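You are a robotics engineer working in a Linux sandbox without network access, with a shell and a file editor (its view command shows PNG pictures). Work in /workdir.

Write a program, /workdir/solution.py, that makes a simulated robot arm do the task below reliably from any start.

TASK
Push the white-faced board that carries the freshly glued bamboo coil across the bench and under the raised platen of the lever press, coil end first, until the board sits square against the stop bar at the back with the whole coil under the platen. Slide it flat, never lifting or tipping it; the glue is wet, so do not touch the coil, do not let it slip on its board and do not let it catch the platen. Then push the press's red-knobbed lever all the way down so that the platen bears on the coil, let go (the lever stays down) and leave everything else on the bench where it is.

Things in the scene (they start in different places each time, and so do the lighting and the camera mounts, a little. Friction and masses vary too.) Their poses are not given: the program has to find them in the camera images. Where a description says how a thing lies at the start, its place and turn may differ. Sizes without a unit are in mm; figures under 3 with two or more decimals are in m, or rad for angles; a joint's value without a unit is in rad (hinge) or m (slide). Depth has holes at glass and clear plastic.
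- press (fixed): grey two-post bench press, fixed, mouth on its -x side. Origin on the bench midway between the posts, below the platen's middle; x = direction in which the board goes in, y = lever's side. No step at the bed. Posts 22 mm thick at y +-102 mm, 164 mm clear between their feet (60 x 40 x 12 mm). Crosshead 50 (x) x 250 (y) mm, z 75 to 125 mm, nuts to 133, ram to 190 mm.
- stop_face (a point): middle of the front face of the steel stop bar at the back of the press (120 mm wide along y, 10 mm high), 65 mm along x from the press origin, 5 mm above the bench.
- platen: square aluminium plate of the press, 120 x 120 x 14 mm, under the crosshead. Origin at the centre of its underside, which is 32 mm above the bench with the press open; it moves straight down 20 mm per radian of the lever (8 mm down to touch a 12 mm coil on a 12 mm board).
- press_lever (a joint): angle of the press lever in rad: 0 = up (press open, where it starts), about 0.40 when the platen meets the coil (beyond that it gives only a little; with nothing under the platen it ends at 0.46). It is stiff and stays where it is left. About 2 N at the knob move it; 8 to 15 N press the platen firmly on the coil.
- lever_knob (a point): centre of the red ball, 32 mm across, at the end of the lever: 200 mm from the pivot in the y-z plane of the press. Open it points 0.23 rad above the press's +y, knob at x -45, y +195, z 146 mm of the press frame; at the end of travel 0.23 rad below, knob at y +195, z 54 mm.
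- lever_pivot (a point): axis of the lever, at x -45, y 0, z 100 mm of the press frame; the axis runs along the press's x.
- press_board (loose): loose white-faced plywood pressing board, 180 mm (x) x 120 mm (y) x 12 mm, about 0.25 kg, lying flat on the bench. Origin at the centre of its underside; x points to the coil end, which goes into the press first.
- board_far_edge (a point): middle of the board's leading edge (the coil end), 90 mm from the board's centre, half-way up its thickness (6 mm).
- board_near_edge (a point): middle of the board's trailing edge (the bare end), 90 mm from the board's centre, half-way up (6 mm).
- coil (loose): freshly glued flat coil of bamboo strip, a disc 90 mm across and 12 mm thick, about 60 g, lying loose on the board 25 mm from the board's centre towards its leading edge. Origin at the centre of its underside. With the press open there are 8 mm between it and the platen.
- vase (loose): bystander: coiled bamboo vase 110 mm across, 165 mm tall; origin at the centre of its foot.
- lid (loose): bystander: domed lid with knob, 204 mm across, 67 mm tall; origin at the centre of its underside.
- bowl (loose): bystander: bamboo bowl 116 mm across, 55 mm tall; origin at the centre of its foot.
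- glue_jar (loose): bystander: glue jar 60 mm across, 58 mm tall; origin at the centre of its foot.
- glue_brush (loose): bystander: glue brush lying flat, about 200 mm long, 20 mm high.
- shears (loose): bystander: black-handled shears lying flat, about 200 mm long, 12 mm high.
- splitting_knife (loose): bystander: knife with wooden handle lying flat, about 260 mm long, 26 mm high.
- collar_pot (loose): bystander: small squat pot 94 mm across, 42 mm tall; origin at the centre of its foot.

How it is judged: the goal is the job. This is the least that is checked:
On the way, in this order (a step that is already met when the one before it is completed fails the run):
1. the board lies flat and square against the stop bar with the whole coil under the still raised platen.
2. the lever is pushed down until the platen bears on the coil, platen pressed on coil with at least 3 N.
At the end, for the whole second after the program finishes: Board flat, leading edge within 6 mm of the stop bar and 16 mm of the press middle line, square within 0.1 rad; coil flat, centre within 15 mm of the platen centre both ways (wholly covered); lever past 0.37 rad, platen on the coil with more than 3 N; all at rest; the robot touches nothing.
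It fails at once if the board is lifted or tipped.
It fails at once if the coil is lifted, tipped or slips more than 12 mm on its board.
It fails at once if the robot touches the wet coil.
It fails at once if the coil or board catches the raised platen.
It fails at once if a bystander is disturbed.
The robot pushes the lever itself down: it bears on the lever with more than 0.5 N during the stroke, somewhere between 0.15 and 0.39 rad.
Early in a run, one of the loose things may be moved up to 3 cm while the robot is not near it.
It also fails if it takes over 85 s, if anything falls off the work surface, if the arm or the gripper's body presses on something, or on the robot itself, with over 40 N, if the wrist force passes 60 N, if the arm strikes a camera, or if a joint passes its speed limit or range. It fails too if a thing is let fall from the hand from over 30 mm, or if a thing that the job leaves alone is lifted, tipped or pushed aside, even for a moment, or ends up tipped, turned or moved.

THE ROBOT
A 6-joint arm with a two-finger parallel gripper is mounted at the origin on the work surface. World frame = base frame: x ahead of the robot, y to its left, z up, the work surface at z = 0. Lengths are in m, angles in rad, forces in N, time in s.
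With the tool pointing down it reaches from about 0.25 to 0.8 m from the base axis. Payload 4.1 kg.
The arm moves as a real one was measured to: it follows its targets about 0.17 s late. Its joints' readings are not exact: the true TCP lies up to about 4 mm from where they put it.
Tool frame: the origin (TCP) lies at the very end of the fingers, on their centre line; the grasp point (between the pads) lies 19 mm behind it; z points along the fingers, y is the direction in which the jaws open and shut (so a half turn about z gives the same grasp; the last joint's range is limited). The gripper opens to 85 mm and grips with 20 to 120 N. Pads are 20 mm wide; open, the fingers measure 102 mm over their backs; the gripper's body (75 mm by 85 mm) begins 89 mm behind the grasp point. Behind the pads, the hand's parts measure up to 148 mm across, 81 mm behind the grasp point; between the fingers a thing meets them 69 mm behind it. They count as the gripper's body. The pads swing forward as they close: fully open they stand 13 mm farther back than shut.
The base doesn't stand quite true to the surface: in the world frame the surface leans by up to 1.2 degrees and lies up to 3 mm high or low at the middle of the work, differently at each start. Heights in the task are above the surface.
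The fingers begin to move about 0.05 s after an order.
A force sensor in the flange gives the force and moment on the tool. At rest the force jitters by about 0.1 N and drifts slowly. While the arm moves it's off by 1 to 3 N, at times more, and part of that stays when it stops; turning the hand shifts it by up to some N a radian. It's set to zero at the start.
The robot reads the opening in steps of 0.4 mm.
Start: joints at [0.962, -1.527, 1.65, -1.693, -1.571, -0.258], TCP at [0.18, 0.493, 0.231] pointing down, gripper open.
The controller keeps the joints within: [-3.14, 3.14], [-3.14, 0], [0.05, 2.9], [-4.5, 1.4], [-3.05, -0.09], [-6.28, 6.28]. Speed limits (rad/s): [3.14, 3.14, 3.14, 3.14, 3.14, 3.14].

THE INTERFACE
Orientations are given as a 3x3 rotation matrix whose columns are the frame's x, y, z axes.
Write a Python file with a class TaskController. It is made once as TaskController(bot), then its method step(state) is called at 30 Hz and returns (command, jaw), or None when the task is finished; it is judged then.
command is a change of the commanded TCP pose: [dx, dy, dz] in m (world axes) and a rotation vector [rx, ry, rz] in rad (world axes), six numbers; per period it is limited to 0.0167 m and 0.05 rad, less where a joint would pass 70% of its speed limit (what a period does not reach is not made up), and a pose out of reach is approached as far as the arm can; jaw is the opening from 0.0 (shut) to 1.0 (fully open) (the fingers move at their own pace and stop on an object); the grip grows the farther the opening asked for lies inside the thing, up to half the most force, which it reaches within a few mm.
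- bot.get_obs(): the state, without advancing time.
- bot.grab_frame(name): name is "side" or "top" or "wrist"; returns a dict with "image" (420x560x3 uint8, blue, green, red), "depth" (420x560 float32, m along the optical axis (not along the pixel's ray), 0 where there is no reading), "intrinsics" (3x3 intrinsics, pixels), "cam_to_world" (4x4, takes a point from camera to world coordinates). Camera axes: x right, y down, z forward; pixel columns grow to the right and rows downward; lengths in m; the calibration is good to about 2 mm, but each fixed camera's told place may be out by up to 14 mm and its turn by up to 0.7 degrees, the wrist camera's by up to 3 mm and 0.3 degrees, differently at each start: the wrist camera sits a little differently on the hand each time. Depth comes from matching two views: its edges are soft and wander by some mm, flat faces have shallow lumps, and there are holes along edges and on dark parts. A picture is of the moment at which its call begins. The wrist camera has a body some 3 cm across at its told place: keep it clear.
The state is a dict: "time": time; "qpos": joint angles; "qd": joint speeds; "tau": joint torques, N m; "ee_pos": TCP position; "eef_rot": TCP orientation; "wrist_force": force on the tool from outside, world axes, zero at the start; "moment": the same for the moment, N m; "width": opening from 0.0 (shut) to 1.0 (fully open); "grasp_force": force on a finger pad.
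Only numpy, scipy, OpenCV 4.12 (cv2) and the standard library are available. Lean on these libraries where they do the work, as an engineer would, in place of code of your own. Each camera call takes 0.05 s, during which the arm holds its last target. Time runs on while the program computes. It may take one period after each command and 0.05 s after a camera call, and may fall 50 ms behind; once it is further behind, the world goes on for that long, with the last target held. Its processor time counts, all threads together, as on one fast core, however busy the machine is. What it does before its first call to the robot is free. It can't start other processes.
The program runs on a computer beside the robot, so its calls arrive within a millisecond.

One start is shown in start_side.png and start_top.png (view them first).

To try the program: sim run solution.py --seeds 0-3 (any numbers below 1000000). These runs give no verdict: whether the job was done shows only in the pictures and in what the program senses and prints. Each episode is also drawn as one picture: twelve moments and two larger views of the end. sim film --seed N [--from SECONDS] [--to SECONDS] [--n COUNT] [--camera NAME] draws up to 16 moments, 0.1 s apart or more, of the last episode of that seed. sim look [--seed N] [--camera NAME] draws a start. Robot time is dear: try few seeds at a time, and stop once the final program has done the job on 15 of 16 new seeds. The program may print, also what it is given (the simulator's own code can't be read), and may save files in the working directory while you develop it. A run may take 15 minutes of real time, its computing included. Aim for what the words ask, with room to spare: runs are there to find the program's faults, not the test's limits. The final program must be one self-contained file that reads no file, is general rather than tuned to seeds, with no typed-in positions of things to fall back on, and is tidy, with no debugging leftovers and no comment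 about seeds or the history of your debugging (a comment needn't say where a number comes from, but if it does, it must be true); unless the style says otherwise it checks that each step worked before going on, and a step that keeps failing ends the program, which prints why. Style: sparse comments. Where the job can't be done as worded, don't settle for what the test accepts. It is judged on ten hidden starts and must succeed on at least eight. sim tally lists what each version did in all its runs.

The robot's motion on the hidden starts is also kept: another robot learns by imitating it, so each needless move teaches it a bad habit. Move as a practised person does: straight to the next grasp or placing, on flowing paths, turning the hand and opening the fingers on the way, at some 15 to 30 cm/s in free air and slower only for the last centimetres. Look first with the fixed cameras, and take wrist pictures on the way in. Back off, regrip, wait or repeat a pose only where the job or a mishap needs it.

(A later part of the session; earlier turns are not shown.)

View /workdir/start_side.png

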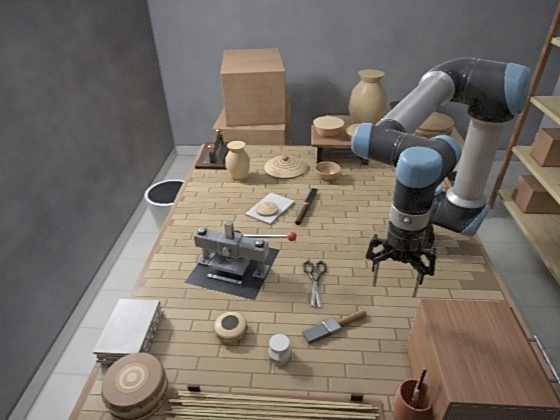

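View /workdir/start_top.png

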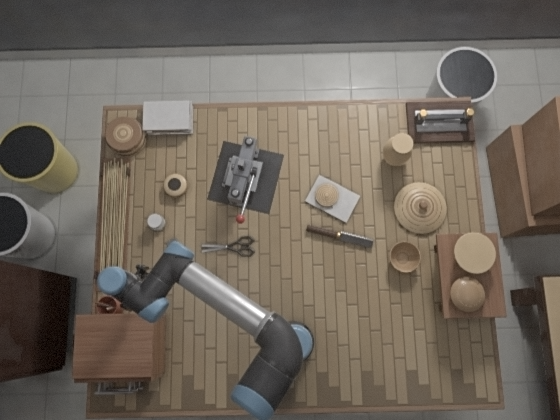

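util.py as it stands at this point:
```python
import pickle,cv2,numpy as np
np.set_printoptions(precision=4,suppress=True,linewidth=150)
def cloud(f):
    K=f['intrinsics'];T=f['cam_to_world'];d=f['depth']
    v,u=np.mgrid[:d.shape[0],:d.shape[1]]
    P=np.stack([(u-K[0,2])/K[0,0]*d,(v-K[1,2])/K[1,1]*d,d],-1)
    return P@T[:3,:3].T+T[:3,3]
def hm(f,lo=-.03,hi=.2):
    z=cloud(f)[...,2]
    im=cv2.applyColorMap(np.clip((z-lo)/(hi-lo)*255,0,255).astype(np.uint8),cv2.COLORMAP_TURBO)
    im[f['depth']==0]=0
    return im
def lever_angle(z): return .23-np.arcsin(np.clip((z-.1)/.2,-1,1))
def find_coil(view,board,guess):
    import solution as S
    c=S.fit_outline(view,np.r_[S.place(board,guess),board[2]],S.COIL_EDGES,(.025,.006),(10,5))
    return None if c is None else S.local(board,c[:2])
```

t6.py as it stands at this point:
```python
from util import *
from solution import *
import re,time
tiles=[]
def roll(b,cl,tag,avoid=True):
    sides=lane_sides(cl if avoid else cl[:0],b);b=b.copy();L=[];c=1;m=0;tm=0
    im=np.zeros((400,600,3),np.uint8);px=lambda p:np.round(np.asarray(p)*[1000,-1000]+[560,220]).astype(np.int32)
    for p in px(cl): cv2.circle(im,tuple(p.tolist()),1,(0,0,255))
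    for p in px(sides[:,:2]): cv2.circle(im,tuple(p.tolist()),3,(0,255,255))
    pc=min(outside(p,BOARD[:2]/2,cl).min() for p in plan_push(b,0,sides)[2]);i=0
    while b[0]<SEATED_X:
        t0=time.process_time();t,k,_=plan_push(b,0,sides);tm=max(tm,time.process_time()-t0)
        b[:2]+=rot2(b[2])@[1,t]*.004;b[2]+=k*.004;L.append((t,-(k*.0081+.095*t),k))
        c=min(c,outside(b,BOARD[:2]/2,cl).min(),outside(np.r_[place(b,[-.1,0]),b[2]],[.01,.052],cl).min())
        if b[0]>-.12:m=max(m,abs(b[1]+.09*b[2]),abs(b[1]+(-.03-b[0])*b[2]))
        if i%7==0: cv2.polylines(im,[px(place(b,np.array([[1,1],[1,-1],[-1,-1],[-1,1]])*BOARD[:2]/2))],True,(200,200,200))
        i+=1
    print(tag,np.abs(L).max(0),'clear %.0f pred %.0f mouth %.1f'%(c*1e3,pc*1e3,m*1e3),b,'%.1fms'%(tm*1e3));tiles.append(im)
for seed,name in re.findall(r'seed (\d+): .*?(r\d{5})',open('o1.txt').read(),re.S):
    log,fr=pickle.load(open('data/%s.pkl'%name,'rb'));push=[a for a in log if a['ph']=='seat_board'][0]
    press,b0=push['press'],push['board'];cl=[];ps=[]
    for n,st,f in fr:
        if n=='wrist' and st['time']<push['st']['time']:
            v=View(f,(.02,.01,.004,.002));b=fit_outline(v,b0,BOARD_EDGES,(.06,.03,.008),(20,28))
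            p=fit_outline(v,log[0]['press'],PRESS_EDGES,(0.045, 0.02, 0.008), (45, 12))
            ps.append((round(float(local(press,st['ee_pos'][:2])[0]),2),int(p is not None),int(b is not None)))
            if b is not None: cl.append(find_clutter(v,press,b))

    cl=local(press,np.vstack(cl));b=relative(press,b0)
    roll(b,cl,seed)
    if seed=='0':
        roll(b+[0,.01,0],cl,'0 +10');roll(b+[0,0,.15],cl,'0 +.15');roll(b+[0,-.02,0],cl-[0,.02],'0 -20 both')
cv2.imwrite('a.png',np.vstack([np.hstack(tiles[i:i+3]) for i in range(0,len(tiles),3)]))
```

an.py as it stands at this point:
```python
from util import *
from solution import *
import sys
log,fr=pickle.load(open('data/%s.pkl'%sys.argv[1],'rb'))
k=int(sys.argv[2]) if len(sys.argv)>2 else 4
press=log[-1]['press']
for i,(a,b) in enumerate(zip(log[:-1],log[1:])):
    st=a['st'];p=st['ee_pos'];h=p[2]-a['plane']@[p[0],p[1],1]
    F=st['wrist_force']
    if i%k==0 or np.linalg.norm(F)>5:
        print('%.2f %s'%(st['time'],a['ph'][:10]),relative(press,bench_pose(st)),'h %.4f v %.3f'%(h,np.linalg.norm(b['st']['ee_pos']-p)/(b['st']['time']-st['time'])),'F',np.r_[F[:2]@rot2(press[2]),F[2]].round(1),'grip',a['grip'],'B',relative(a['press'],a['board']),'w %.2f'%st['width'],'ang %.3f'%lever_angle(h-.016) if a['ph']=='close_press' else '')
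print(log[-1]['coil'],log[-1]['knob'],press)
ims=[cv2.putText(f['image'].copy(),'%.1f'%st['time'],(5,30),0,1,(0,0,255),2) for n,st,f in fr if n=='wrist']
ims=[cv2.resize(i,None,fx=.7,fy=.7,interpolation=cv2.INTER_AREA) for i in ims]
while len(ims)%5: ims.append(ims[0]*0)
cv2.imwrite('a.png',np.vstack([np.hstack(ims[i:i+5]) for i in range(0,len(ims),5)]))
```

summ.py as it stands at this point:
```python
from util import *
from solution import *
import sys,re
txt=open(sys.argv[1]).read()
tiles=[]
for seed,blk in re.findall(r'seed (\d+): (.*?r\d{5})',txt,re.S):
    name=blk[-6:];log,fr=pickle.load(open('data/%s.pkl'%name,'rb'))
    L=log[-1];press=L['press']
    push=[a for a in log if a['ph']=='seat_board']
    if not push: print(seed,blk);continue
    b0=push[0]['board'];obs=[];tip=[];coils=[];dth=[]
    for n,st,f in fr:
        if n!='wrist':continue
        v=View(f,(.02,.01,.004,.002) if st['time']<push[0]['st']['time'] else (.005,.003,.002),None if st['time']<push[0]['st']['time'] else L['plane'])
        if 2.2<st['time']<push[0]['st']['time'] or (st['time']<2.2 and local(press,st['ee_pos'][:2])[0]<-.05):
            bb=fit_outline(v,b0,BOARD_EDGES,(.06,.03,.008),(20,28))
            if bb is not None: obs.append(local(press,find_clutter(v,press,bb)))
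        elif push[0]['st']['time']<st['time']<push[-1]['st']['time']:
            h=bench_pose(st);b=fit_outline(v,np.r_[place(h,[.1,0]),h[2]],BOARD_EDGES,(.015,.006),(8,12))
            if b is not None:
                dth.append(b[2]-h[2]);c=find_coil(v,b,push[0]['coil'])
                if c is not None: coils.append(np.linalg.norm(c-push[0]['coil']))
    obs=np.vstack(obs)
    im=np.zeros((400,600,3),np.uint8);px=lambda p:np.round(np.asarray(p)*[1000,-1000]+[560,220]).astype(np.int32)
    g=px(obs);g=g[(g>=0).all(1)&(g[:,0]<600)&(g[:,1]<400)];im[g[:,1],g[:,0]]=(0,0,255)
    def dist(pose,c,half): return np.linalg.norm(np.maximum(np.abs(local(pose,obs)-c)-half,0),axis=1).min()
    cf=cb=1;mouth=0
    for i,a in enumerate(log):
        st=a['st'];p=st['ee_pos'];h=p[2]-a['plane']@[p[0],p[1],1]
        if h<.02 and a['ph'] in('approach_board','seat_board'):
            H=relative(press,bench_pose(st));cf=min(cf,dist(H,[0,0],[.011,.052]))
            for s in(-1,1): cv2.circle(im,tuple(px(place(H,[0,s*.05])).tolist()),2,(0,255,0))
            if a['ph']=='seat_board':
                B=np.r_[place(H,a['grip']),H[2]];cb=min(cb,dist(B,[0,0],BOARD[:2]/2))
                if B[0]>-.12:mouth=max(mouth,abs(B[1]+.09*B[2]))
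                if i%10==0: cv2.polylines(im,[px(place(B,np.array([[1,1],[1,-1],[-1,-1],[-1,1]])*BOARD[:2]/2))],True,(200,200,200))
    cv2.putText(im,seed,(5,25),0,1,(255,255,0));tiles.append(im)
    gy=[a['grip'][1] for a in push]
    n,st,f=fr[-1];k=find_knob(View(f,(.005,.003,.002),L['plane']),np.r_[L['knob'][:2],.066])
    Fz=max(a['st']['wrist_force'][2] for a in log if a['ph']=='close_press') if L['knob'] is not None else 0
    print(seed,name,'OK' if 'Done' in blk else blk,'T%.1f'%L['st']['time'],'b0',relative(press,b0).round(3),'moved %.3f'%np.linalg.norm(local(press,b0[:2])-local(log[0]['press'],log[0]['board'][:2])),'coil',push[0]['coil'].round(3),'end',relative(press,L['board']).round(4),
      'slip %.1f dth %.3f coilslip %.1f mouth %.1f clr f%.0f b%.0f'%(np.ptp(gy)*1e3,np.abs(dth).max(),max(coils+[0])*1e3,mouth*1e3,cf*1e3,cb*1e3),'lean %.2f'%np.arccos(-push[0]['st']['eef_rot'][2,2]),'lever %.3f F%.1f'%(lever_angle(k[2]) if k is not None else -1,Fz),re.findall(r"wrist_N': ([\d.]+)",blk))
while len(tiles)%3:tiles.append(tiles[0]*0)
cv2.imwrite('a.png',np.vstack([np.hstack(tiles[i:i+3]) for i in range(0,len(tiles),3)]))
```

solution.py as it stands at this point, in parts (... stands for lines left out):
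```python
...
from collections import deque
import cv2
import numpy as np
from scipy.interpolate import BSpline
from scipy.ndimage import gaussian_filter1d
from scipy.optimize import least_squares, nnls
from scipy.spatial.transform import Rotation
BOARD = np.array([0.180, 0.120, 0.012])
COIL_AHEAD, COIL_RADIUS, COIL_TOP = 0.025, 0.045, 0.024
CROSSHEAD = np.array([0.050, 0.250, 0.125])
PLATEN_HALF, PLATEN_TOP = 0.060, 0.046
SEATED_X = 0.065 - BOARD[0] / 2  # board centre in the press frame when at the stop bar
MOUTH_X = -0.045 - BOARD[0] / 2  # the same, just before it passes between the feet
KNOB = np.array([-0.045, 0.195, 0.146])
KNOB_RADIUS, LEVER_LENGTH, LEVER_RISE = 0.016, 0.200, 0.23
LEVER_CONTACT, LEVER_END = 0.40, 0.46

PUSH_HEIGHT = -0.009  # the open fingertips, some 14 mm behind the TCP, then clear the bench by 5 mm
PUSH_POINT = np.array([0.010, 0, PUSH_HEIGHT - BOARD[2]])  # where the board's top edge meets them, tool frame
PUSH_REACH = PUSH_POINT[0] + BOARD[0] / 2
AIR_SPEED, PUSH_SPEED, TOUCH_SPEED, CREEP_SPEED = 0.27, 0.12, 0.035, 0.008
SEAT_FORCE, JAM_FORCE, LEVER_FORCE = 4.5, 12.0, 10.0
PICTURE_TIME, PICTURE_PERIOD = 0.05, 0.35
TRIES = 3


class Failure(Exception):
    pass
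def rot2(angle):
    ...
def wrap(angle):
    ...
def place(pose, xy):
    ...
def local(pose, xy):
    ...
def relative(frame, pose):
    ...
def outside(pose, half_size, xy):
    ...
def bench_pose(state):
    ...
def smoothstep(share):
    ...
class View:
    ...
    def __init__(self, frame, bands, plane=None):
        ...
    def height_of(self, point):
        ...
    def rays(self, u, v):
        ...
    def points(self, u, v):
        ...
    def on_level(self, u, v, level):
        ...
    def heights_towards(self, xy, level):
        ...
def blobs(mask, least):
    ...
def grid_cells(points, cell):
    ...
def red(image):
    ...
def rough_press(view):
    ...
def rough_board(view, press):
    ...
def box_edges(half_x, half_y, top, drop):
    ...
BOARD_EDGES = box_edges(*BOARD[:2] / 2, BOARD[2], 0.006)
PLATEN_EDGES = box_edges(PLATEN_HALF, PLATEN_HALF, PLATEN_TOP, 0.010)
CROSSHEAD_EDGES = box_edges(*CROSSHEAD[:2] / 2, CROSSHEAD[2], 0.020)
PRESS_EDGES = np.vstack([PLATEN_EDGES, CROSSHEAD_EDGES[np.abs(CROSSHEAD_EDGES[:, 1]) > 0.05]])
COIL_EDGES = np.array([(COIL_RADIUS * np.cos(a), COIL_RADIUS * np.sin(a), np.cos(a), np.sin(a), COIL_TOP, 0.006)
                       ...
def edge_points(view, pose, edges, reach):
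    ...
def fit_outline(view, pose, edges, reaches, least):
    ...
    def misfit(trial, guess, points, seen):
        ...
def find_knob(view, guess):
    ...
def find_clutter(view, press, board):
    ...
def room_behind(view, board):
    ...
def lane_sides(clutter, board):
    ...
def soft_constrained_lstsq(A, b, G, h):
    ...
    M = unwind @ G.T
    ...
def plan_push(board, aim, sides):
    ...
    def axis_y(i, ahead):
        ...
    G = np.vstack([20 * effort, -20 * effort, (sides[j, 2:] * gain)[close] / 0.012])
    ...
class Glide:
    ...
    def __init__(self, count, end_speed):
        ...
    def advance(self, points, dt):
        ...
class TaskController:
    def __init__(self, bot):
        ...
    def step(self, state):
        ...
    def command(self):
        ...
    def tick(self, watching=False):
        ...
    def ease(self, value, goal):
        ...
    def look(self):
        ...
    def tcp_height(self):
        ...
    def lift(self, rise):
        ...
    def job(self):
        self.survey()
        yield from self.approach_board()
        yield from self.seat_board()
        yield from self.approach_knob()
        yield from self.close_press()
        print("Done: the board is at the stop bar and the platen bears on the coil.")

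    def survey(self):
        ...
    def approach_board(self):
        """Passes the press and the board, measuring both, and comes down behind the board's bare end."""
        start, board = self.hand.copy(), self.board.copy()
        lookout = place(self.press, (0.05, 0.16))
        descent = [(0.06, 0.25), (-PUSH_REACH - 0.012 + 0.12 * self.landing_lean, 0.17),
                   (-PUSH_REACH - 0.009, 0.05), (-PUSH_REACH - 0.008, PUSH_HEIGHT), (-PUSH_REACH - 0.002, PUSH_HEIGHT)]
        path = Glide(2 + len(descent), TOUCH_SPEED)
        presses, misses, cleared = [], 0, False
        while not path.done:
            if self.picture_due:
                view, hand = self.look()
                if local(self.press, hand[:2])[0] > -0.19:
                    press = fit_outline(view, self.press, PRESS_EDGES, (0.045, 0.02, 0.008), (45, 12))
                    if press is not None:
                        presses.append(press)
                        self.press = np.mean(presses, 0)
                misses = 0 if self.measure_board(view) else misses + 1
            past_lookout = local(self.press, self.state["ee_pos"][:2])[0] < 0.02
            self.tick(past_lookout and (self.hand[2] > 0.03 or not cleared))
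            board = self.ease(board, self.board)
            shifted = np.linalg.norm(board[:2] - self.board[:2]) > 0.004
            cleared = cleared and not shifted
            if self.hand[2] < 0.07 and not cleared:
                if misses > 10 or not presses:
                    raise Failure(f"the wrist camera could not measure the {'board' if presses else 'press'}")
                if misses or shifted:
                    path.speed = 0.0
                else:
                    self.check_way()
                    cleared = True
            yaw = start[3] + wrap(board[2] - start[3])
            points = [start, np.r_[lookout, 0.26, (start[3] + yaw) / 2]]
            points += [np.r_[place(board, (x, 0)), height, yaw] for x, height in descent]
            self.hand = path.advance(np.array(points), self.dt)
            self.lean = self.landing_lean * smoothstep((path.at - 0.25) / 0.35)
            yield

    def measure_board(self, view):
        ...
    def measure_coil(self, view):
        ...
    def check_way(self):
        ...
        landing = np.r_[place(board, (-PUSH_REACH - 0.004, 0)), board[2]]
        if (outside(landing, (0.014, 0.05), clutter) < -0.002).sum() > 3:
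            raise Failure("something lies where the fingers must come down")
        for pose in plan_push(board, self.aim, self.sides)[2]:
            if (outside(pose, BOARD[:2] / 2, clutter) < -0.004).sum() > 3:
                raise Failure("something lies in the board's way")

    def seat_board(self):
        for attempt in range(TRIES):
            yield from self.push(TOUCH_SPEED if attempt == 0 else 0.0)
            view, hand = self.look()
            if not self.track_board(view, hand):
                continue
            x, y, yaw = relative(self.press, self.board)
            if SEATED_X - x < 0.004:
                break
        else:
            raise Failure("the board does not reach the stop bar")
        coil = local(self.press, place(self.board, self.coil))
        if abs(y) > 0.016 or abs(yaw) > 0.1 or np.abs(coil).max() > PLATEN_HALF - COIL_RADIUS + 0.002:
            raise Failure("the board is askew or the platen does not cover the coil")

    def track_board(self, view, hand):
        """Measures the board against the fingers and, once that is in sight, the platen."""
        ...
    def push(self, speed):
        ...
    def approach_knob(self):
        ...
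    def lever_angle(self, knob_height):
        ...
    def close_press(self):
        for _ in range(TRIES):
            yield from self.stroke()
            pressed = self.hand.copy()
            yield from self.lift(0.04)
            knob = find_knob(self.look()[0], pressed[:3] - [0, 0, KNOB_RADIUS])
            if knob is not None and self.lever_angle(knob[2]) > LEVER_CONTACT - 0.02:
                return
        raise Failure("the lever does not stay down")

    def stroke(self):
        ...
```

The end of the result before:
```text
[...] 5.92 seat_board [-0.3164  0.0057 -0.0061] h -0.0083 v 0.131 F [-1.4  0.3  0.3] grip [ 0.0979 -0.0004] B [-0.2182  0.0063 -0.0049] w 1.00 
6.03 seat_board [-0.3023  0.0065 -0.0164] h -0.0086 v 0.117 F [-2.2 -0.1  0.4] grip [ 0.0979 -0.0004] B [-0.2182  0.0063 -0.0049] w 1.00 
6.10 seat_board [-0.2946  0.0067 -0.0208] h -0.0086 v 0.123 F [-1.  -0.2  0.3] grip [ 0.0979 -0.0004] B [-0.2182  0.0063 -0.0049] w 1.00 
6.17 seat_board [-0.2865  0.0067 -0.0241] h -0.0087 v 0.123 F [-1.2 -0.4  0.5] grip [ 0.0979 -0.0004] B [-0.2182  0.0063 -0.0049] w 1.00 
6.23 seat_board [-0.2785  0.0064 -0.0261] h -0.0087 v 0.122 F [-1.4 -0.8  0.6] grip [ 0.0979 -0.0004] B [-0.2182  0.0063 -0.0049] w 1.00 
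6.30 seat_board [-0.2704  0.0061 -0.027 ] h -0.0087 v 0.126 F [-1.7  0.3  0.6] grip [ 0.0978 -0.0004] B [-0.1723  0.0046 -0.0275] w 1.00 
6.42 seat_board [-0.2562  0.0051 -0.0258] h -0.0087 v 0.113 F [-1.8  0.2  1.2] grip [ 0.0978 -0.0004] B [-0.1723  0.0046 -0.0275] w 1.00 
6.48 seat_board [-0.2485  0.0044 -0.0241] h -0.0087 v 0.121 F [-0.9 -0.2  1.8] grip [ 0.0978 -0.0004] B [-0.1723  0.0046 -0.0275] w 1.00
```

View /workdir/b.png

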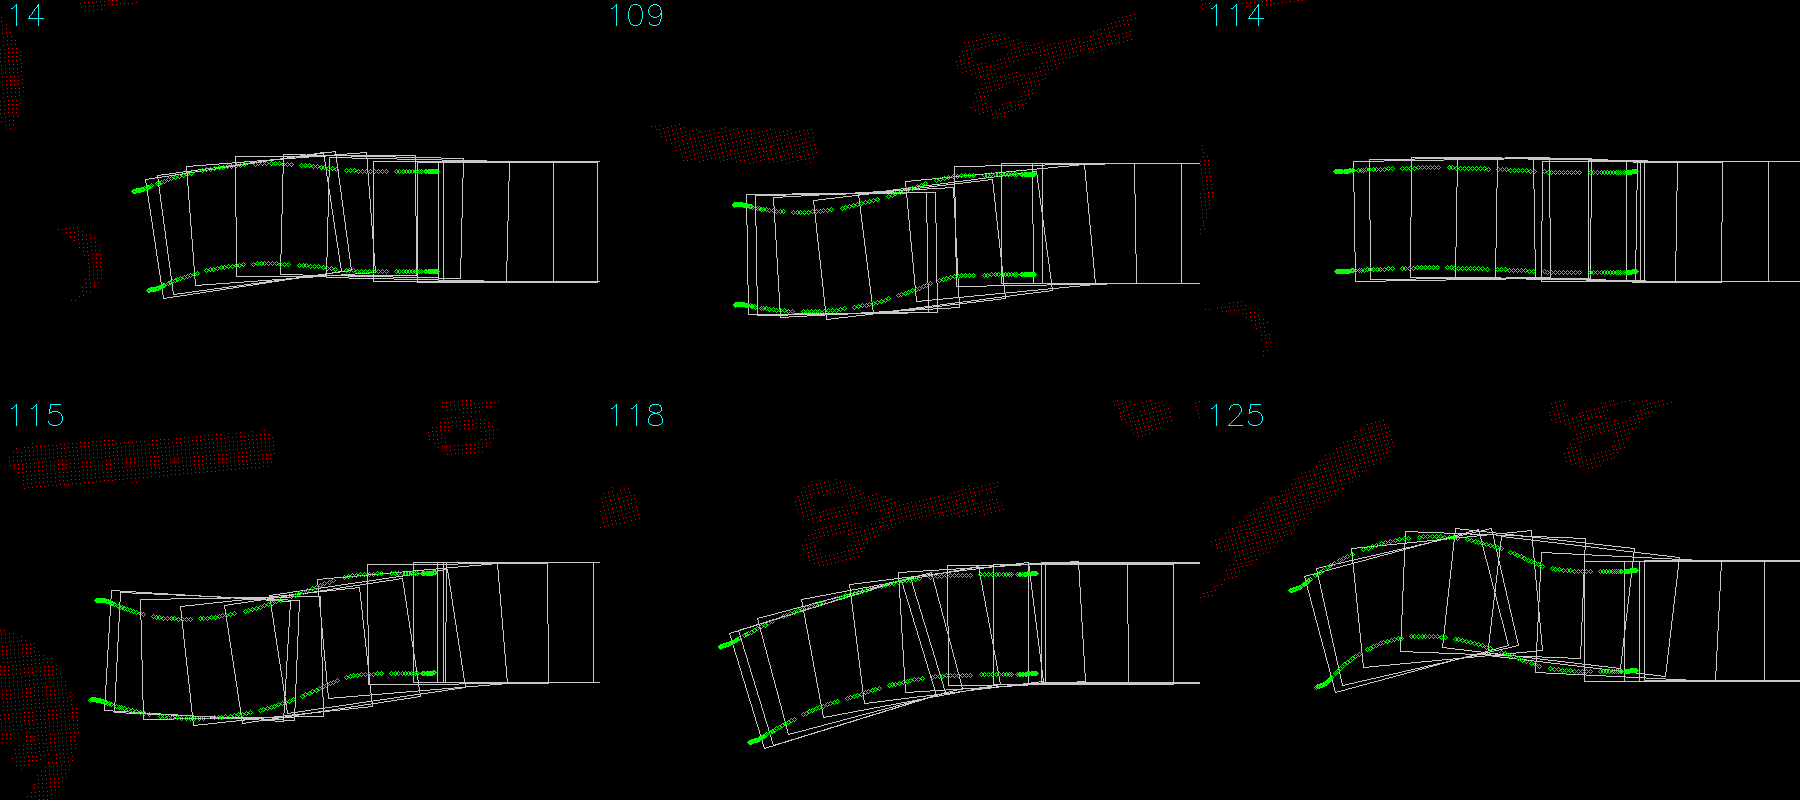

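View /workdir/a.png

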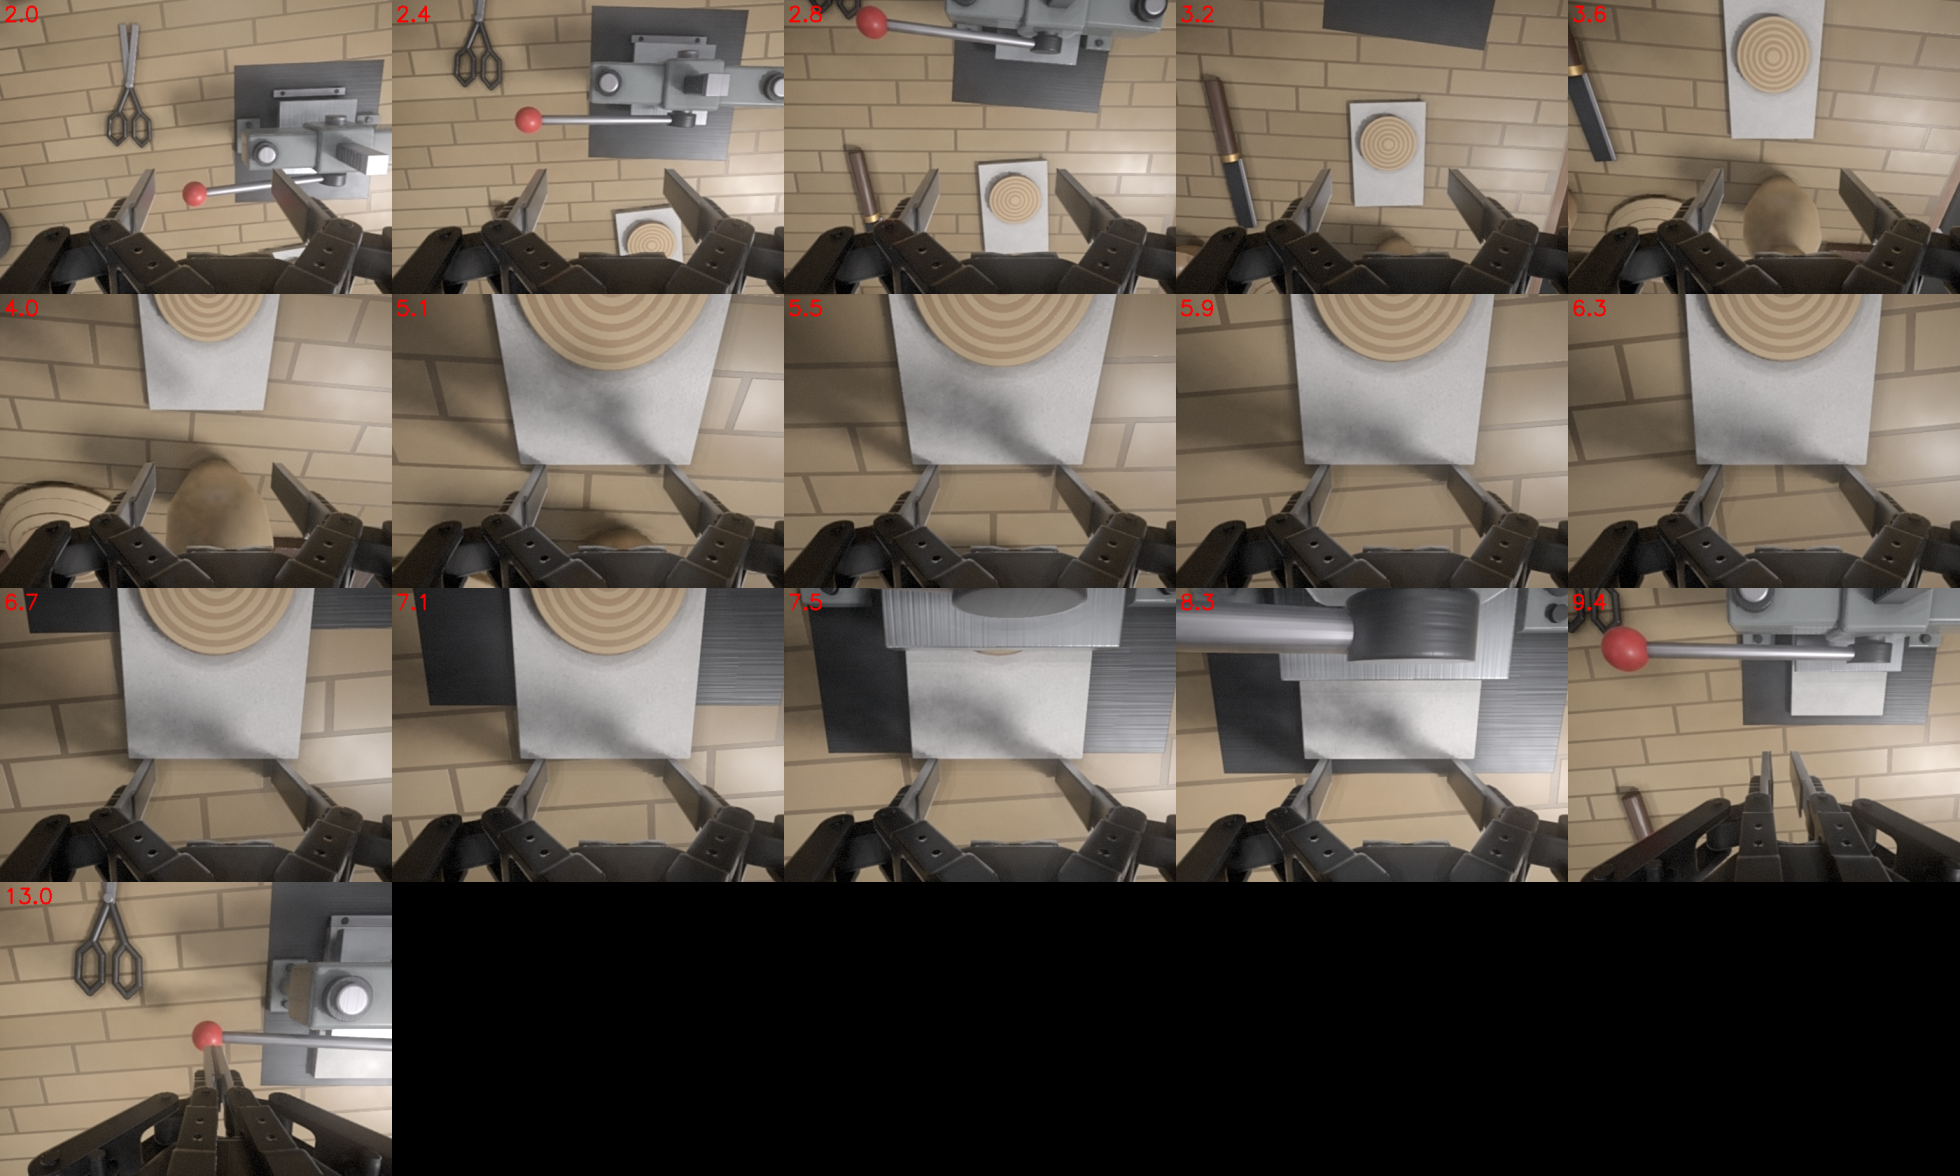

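```bash
cd /workdir; python3 - <<'E'
s=open('solution.py').read()
def rep(a,b,n=1):
    global s
    assert s.count(a)==n,(a,s.count(a)); s=s.replace(a,b)
rep('''            if self.hand[2] < 0.07 and not cleared:
''','''            waiting = False
            if self.hand[2] < 0.07 and not cleared:
''')
rep('''                if misses or shifted:
                    path.speed = 0.0
                else:
''','''                waiting = misses > 0 or shifted
                if waiting:
                    path.speed = 0.0
                else:
''')
rep('''            self.hand = path.advance(np.array(points), self.dt)
            self.lean''','''            self.hand = path.advance(np.array(points), 0.0 if waiting else self.dt)
            self.lean''')
rep("4.5, 12.0, 10.0","4.5, 12.0, 9.0")
rep('''        print("Done: the board is at the stop bar and the platen bears on the coil.")
''','')
rep('''            raise Failure("the board is askew or the platen does not cover the coil")
''','''            raise Failure("the board is askew or the platen does not cover the coil")
        print(f"Board seated: {1000 * (SEATED_X - x):+.1f} mm from the stop bar, {1000 * y:+.1f} mm aside, "
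              f"turned {yaw:+.3f} rad; coil {1000 * np.abs(coil).max():.1f} mm off the platen's centre.")
''')
rep('''LEVER_CONTACT - 0.02:
                return
''','''LEVER_CONTACT - 0.02:
                print(f"Press closed: the lever stays at {self.lever_angle(knob[2]):.3f} rad.")
                return
''')
open('solution.py','w').write(s)
E
sed -i "s/'Done' in blk/'Press closed' in blk/" summ.py
cat > tail2.py <<'E'

_B2=TaskController
class TaskController(_B2):
    def measure_board(s,view):
        off=np.array([.022,.02,.1])
        if getattr(s,'faked',False): s.board=s.board+(0 if s.hand[2]<.12 else -off)
        ok=super().measure_board(view)
        s.faked=ok and s.hand[2]>=.12
        if s.faked: s.board=s.board+off
        return ok
    def close_press(s):
        yield from super().close_press()
        out=[]
        for i in range(7):
            for _ in range(10): yield
            k=find_knob(s.look()[0],s.hand[:3]-[0,0,.056]);out.append(round(float(s.lever_angle(k[2])),4))
        print(out)
E
cat solution.py tail.py tail2.py > dev.py; sim run dev.py --seeds 17-18 > o4.txt; cat o4.txt; python3 summ.py o4.txt; python3 an.py $(grep -oE 'r[0-9]{5}' o4.txt | head -1) 3 | awk '$1>3.0 && $1<5.8'
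cat > t10.py <<'E'
from util import *
from solution import *
import re
for seed,name in re.findall(r'seed (\d+): .*?(r\d{5})',open('o3.txt').read()+open('o4.txt').read(),re.S):
    log,fr=pickle.load(open('data/%s.pkl'%name,'rb'));push=[a for a in log if a['ph']=='seat_board'];o=[]
    for n,st,f in fr:
        if push[0]['st']['time']<st['time']<push[-1]['st']['time']+.1:
            v=View(f,(.005,.003,.002),log[-1]['plane']);H=bench_pose(st)
            g=np.stack(np.meshgrid(np.linspace(.016,.035,10),np.linspace(-.04,.04,20)),-1)
            o.append(np.nanmedian(v.heights_towards(place(H,g),.012))*1e3)
    print(seed,np.round(o,1))
E
python3 t10.py
```

```text
seed 17: ran (18.2 s)
  peaks (forces smoothed over 0.04 s; joint_speed as a share of its limit): {'wrist_N': 14.7, 'joint_speed': 0.27}
  printed:
    Board seated: -1.0 mm from the stop bar, -1.7 mm aside, turned -0.007 rad; coil 4.0 mm off the platen's centre.
    Press closed: the lever stays at 0.402 rad.
    [0.4019, 0.4018, 0.4023, 0.4026, 0.4024, 0.4025, 0.402]
    r75113
seed 18: ran (17.22 s)
  peaks (forces smoothed over 0.04 s; joint_speed as a share of its limit): {'wrist_N': 14.62, 'joint_speed': 0.23}
  printed:
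    Board seated: -0.8 mm from the stop bar, -0.7 mm aside, turned -0.004 rad; coil 2.1 mm off the platen's centre.
    Press closed: the lever stays at 0.401 rad.
    [0.4016, 0.402, 0.4013, 0.4011, 0.4008, 0.4016, 0.401]
    r39724
seed 17 drawn, picture: /workdir/pics/film_80_17.png
seed 18 drawn, picture: /workdir/pics/film_80_18.png
2 run
17 r75113 OK T16.9 b0 [-0.343 -0.017  0.079] moved 0.009 coil [ 0.025 -0.002] end [-0.024  -0.0017 -0.0074] slip 1.0 dth 0.004 coilslip 0.4 mouth 2.1 clr f10 b27 lean 0.28 lever 0.406 F14.1 ['14.7']
18 r39724 OK T15.9 b0 [-0.291 -0.005  0.057] moved 0.002 coil [ 0.024 -0.001] end [-0.0242 -0.0007 -0.0044] slip 0.9 dth 0.006 coilslip 0.4 mouth 1.0 clr f76 b80 lean 0.02 lever 0.407 F13.9 ['14.62']
3.10 approach_b [-0.2267  0.0313  0.0945] h 0.2369 v 0.289 F [1.8 0.4 0.6] grip [0.1 0. ] B [-0.32   -0.0317  0.1672] w 1.00 
3.25 approach_b [-0.2602  0.0052  0.1264] h 0.2292 v 0.257 F [-1.6 -0.7 -0.2] grip [0.1 0. ] B [-0.3193 -0.0318  0.1769] w 1.00 
3.35 approach_b [-0.2817 -0.0082  0.142 ] h 0.2231 v 0.278 F [-0.6  1.3  0.1] grip [0.1 0. ] B [-0.3193 -0.0318  0.1769] w 1.00 
3.45 approach_b [-0.3047 -0.0201  0.1553] h 0.2150 v 0.278 F [-0.4  0.6 -0.1] grip [0.1 0. ] B [-0.3193 -0.0318  0.1769] w 1.00 
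3.55 approach_b [-0.3275 -0.0297  0.1647] h 0.2046 v 0.287 F [0.5 0.7 0.1] grip [0.1 0. ] B [-0.3186 -0.0323  0.1783] w 1.00 
3.70 approach_b [-0.3593 -0.04    0.1728] h 0.1838 v 0.268 F [0.6 0.5 1.2] grip [0.1 0. ] B [-0.3186 -0.0323  0.1783] w 1.00 
3.80 approach_b [-0.3775 -0.0446  0.1755] h 0.1658 v 0.270 F [-0.4  0.8 -0. ] grip [0.1 0. ] B [-0.3186 -0.0323  0.1783] w 1.00 
3.90 approach_b [-0.3925 -0.048   0.1771] h 0.1447 v 0.267 F [-0.2  0.5 -0.9] grip [0.1 0. ] B [-0.3186 -0.0323  0.1783] w 1.00 
4.05 approach_b [-0.4096 -0.0509  0.1762] h 0.1087 v 0.255 F [-0.3 -0.7 -1.6] grip [0.1 0. ] B [-0.3417 -0.0141  0.0775] w 1.00 
4.15 approach_b [-0.4218 -0.0461  0.154 ] h 0.0862 v 0.220 F [-0.9 -0.1 -2.9] grip [0.1 0. ] B [-0.3417 -0.0141  0.0775] w 1.00 
4.25 approach_b [-0.4316 -0.0387  0.1278] h 0.0740 v 0.109 F [-0.9  0.7 -0.8] grip [0.1 0. ] B [-0.3417 -0.0141  0.0775] w 1.00 
4.35 approach_b [-0.4375 -0.0334  0.1085] h 0.0701 v 0.056 F [-0.5  0.3 -0.8] grip [0.1 0. ] B [-0.3415 -0.0137  0.0789] w 1.00 
4.50 approach_b [-0.4424 -0.029   0.0918] h 0.0663 v 0.066 F [-0.9  0.8  0.6] grip [0.1 0. ] B [-0.3415 -0.0137  0.0789] w 1.00 
4.60 approach_b [-0.445  -0.0274  0.0863] h 0.0586 v 0.122 F [-0.7  1.   1. ] grip [0.1 0. ] B [-0.3415 -0.0137  0.0789] w 1.00 
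4.70 approach_b [-0.4474 -0.0266  0.0831] h 0.0451 v 0.161 F [-0.8  0.4 -0.6] grip [0.1 0. ] B [-0.3415 -0.0137  0.0789] w 1.00 
4.80 approach_b [-0.449  -0.0259  0.0812] h 0.0294 v 0.145 F [-1.2  0.7 -0.6] grip [0.1 0. ] B [-0.3415 -0.0137  0.0789] w 1.00 
4.90 approach_b [-0.4496 -0.0254  0.0802] h 0.0161 v 0.109 F [-0.1 -0.5 -0.1] grip [0.1 0. ] B [-0.3415 -0.0137  0.0789] w 1.00 
5.00 approach_b [-0.4491 -0.0252  0.0797] h 0.0064 v 0.079 F [-0.5  0.8 -0.5] grip [0.1 0. ] B [-0.3415 -0.0137  0.0789] w 1.00 
5.10 seat_board [-0.4478 -0.0249  0.0794] h -0.0004 v 0.047 F [-0.6  0.7 -0.3] grip [0.1 0. ] B [-0.3415 -0.0137  0.0789] w 1.00 
5.20 seat_board [-0.4456 -0.0246  0.0791] h -0.0036 v 0.032 F [-1.3  0.9 -0.4] grip [0.1 0. ] B [-0.3415 -0.0137  0.0789] w 1.00 
5.30 seat_board [-0.4427 -0.0244  0.0789] h -0.0046 v 0.032 F [-1.9  0.7  0.5] grip [0.1 0. ] B [-0.3415 -0.0137  0.0789] w 1.00 
5.40 seat_board [-0.4394 -0.0242  0.0785] h -0.0048 v 0.035 F [-1.7  0.5  1.6] grip [0.1 0. ] B [-0.3415 -0.0137  0.0789] w 1.00 
5.50 seat_board [-0.436  -0.0238  0.0779] h -0.0048 v 0.037 F [-1.8  0.2  0.9] grip [0.1 0. ] B [-0.3415 -0.0137  0.0789] w 1.00 
5.60 seat_board [-0.4319 -0.0234  0.0771] h -0.0049 v 0.060 F [-2.2  0.4  1.2] grip [0.1009 0.0005] B [-0.3294 -0.0121  0.078 ] w 1.00 
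5.75 seat_board [-0.4225 -0.0223  0.075 ] h -0.0051 v 0.088 F [-1.6  0.7  0.9] grip [0.1009 0.0005] B [-0.3294 -0.0121  0.078 ] w 1.00 
14 [11.3 11.3 11.4 11.4 11.3 11.1 11.  11. ]
109 [11.4 11.3 11.4 11.3 11.3 11.2 11.  11.  10.8]
114 [11.3 11.4 11.4 11.4 11.3 11.1 11.  10.9]
115 [11.3 11.3 11.4 11.4 11.3 11.2 11.1 11.1 10.9]
118 [11.3 11.3 11.4 11.3 11.4 11.2 11.  11.1 11. ]
125 [11.3 11.3 11.3 11.3 11.3 11.3 11.1 11.  11. ]
17 [11.3 11.3 11.3 11.3 11.3 11.2 11.1 11.  11. ]
18 [11.3 11.3 11.3 11.3 11.2 11.1 10.9 11. ]
```

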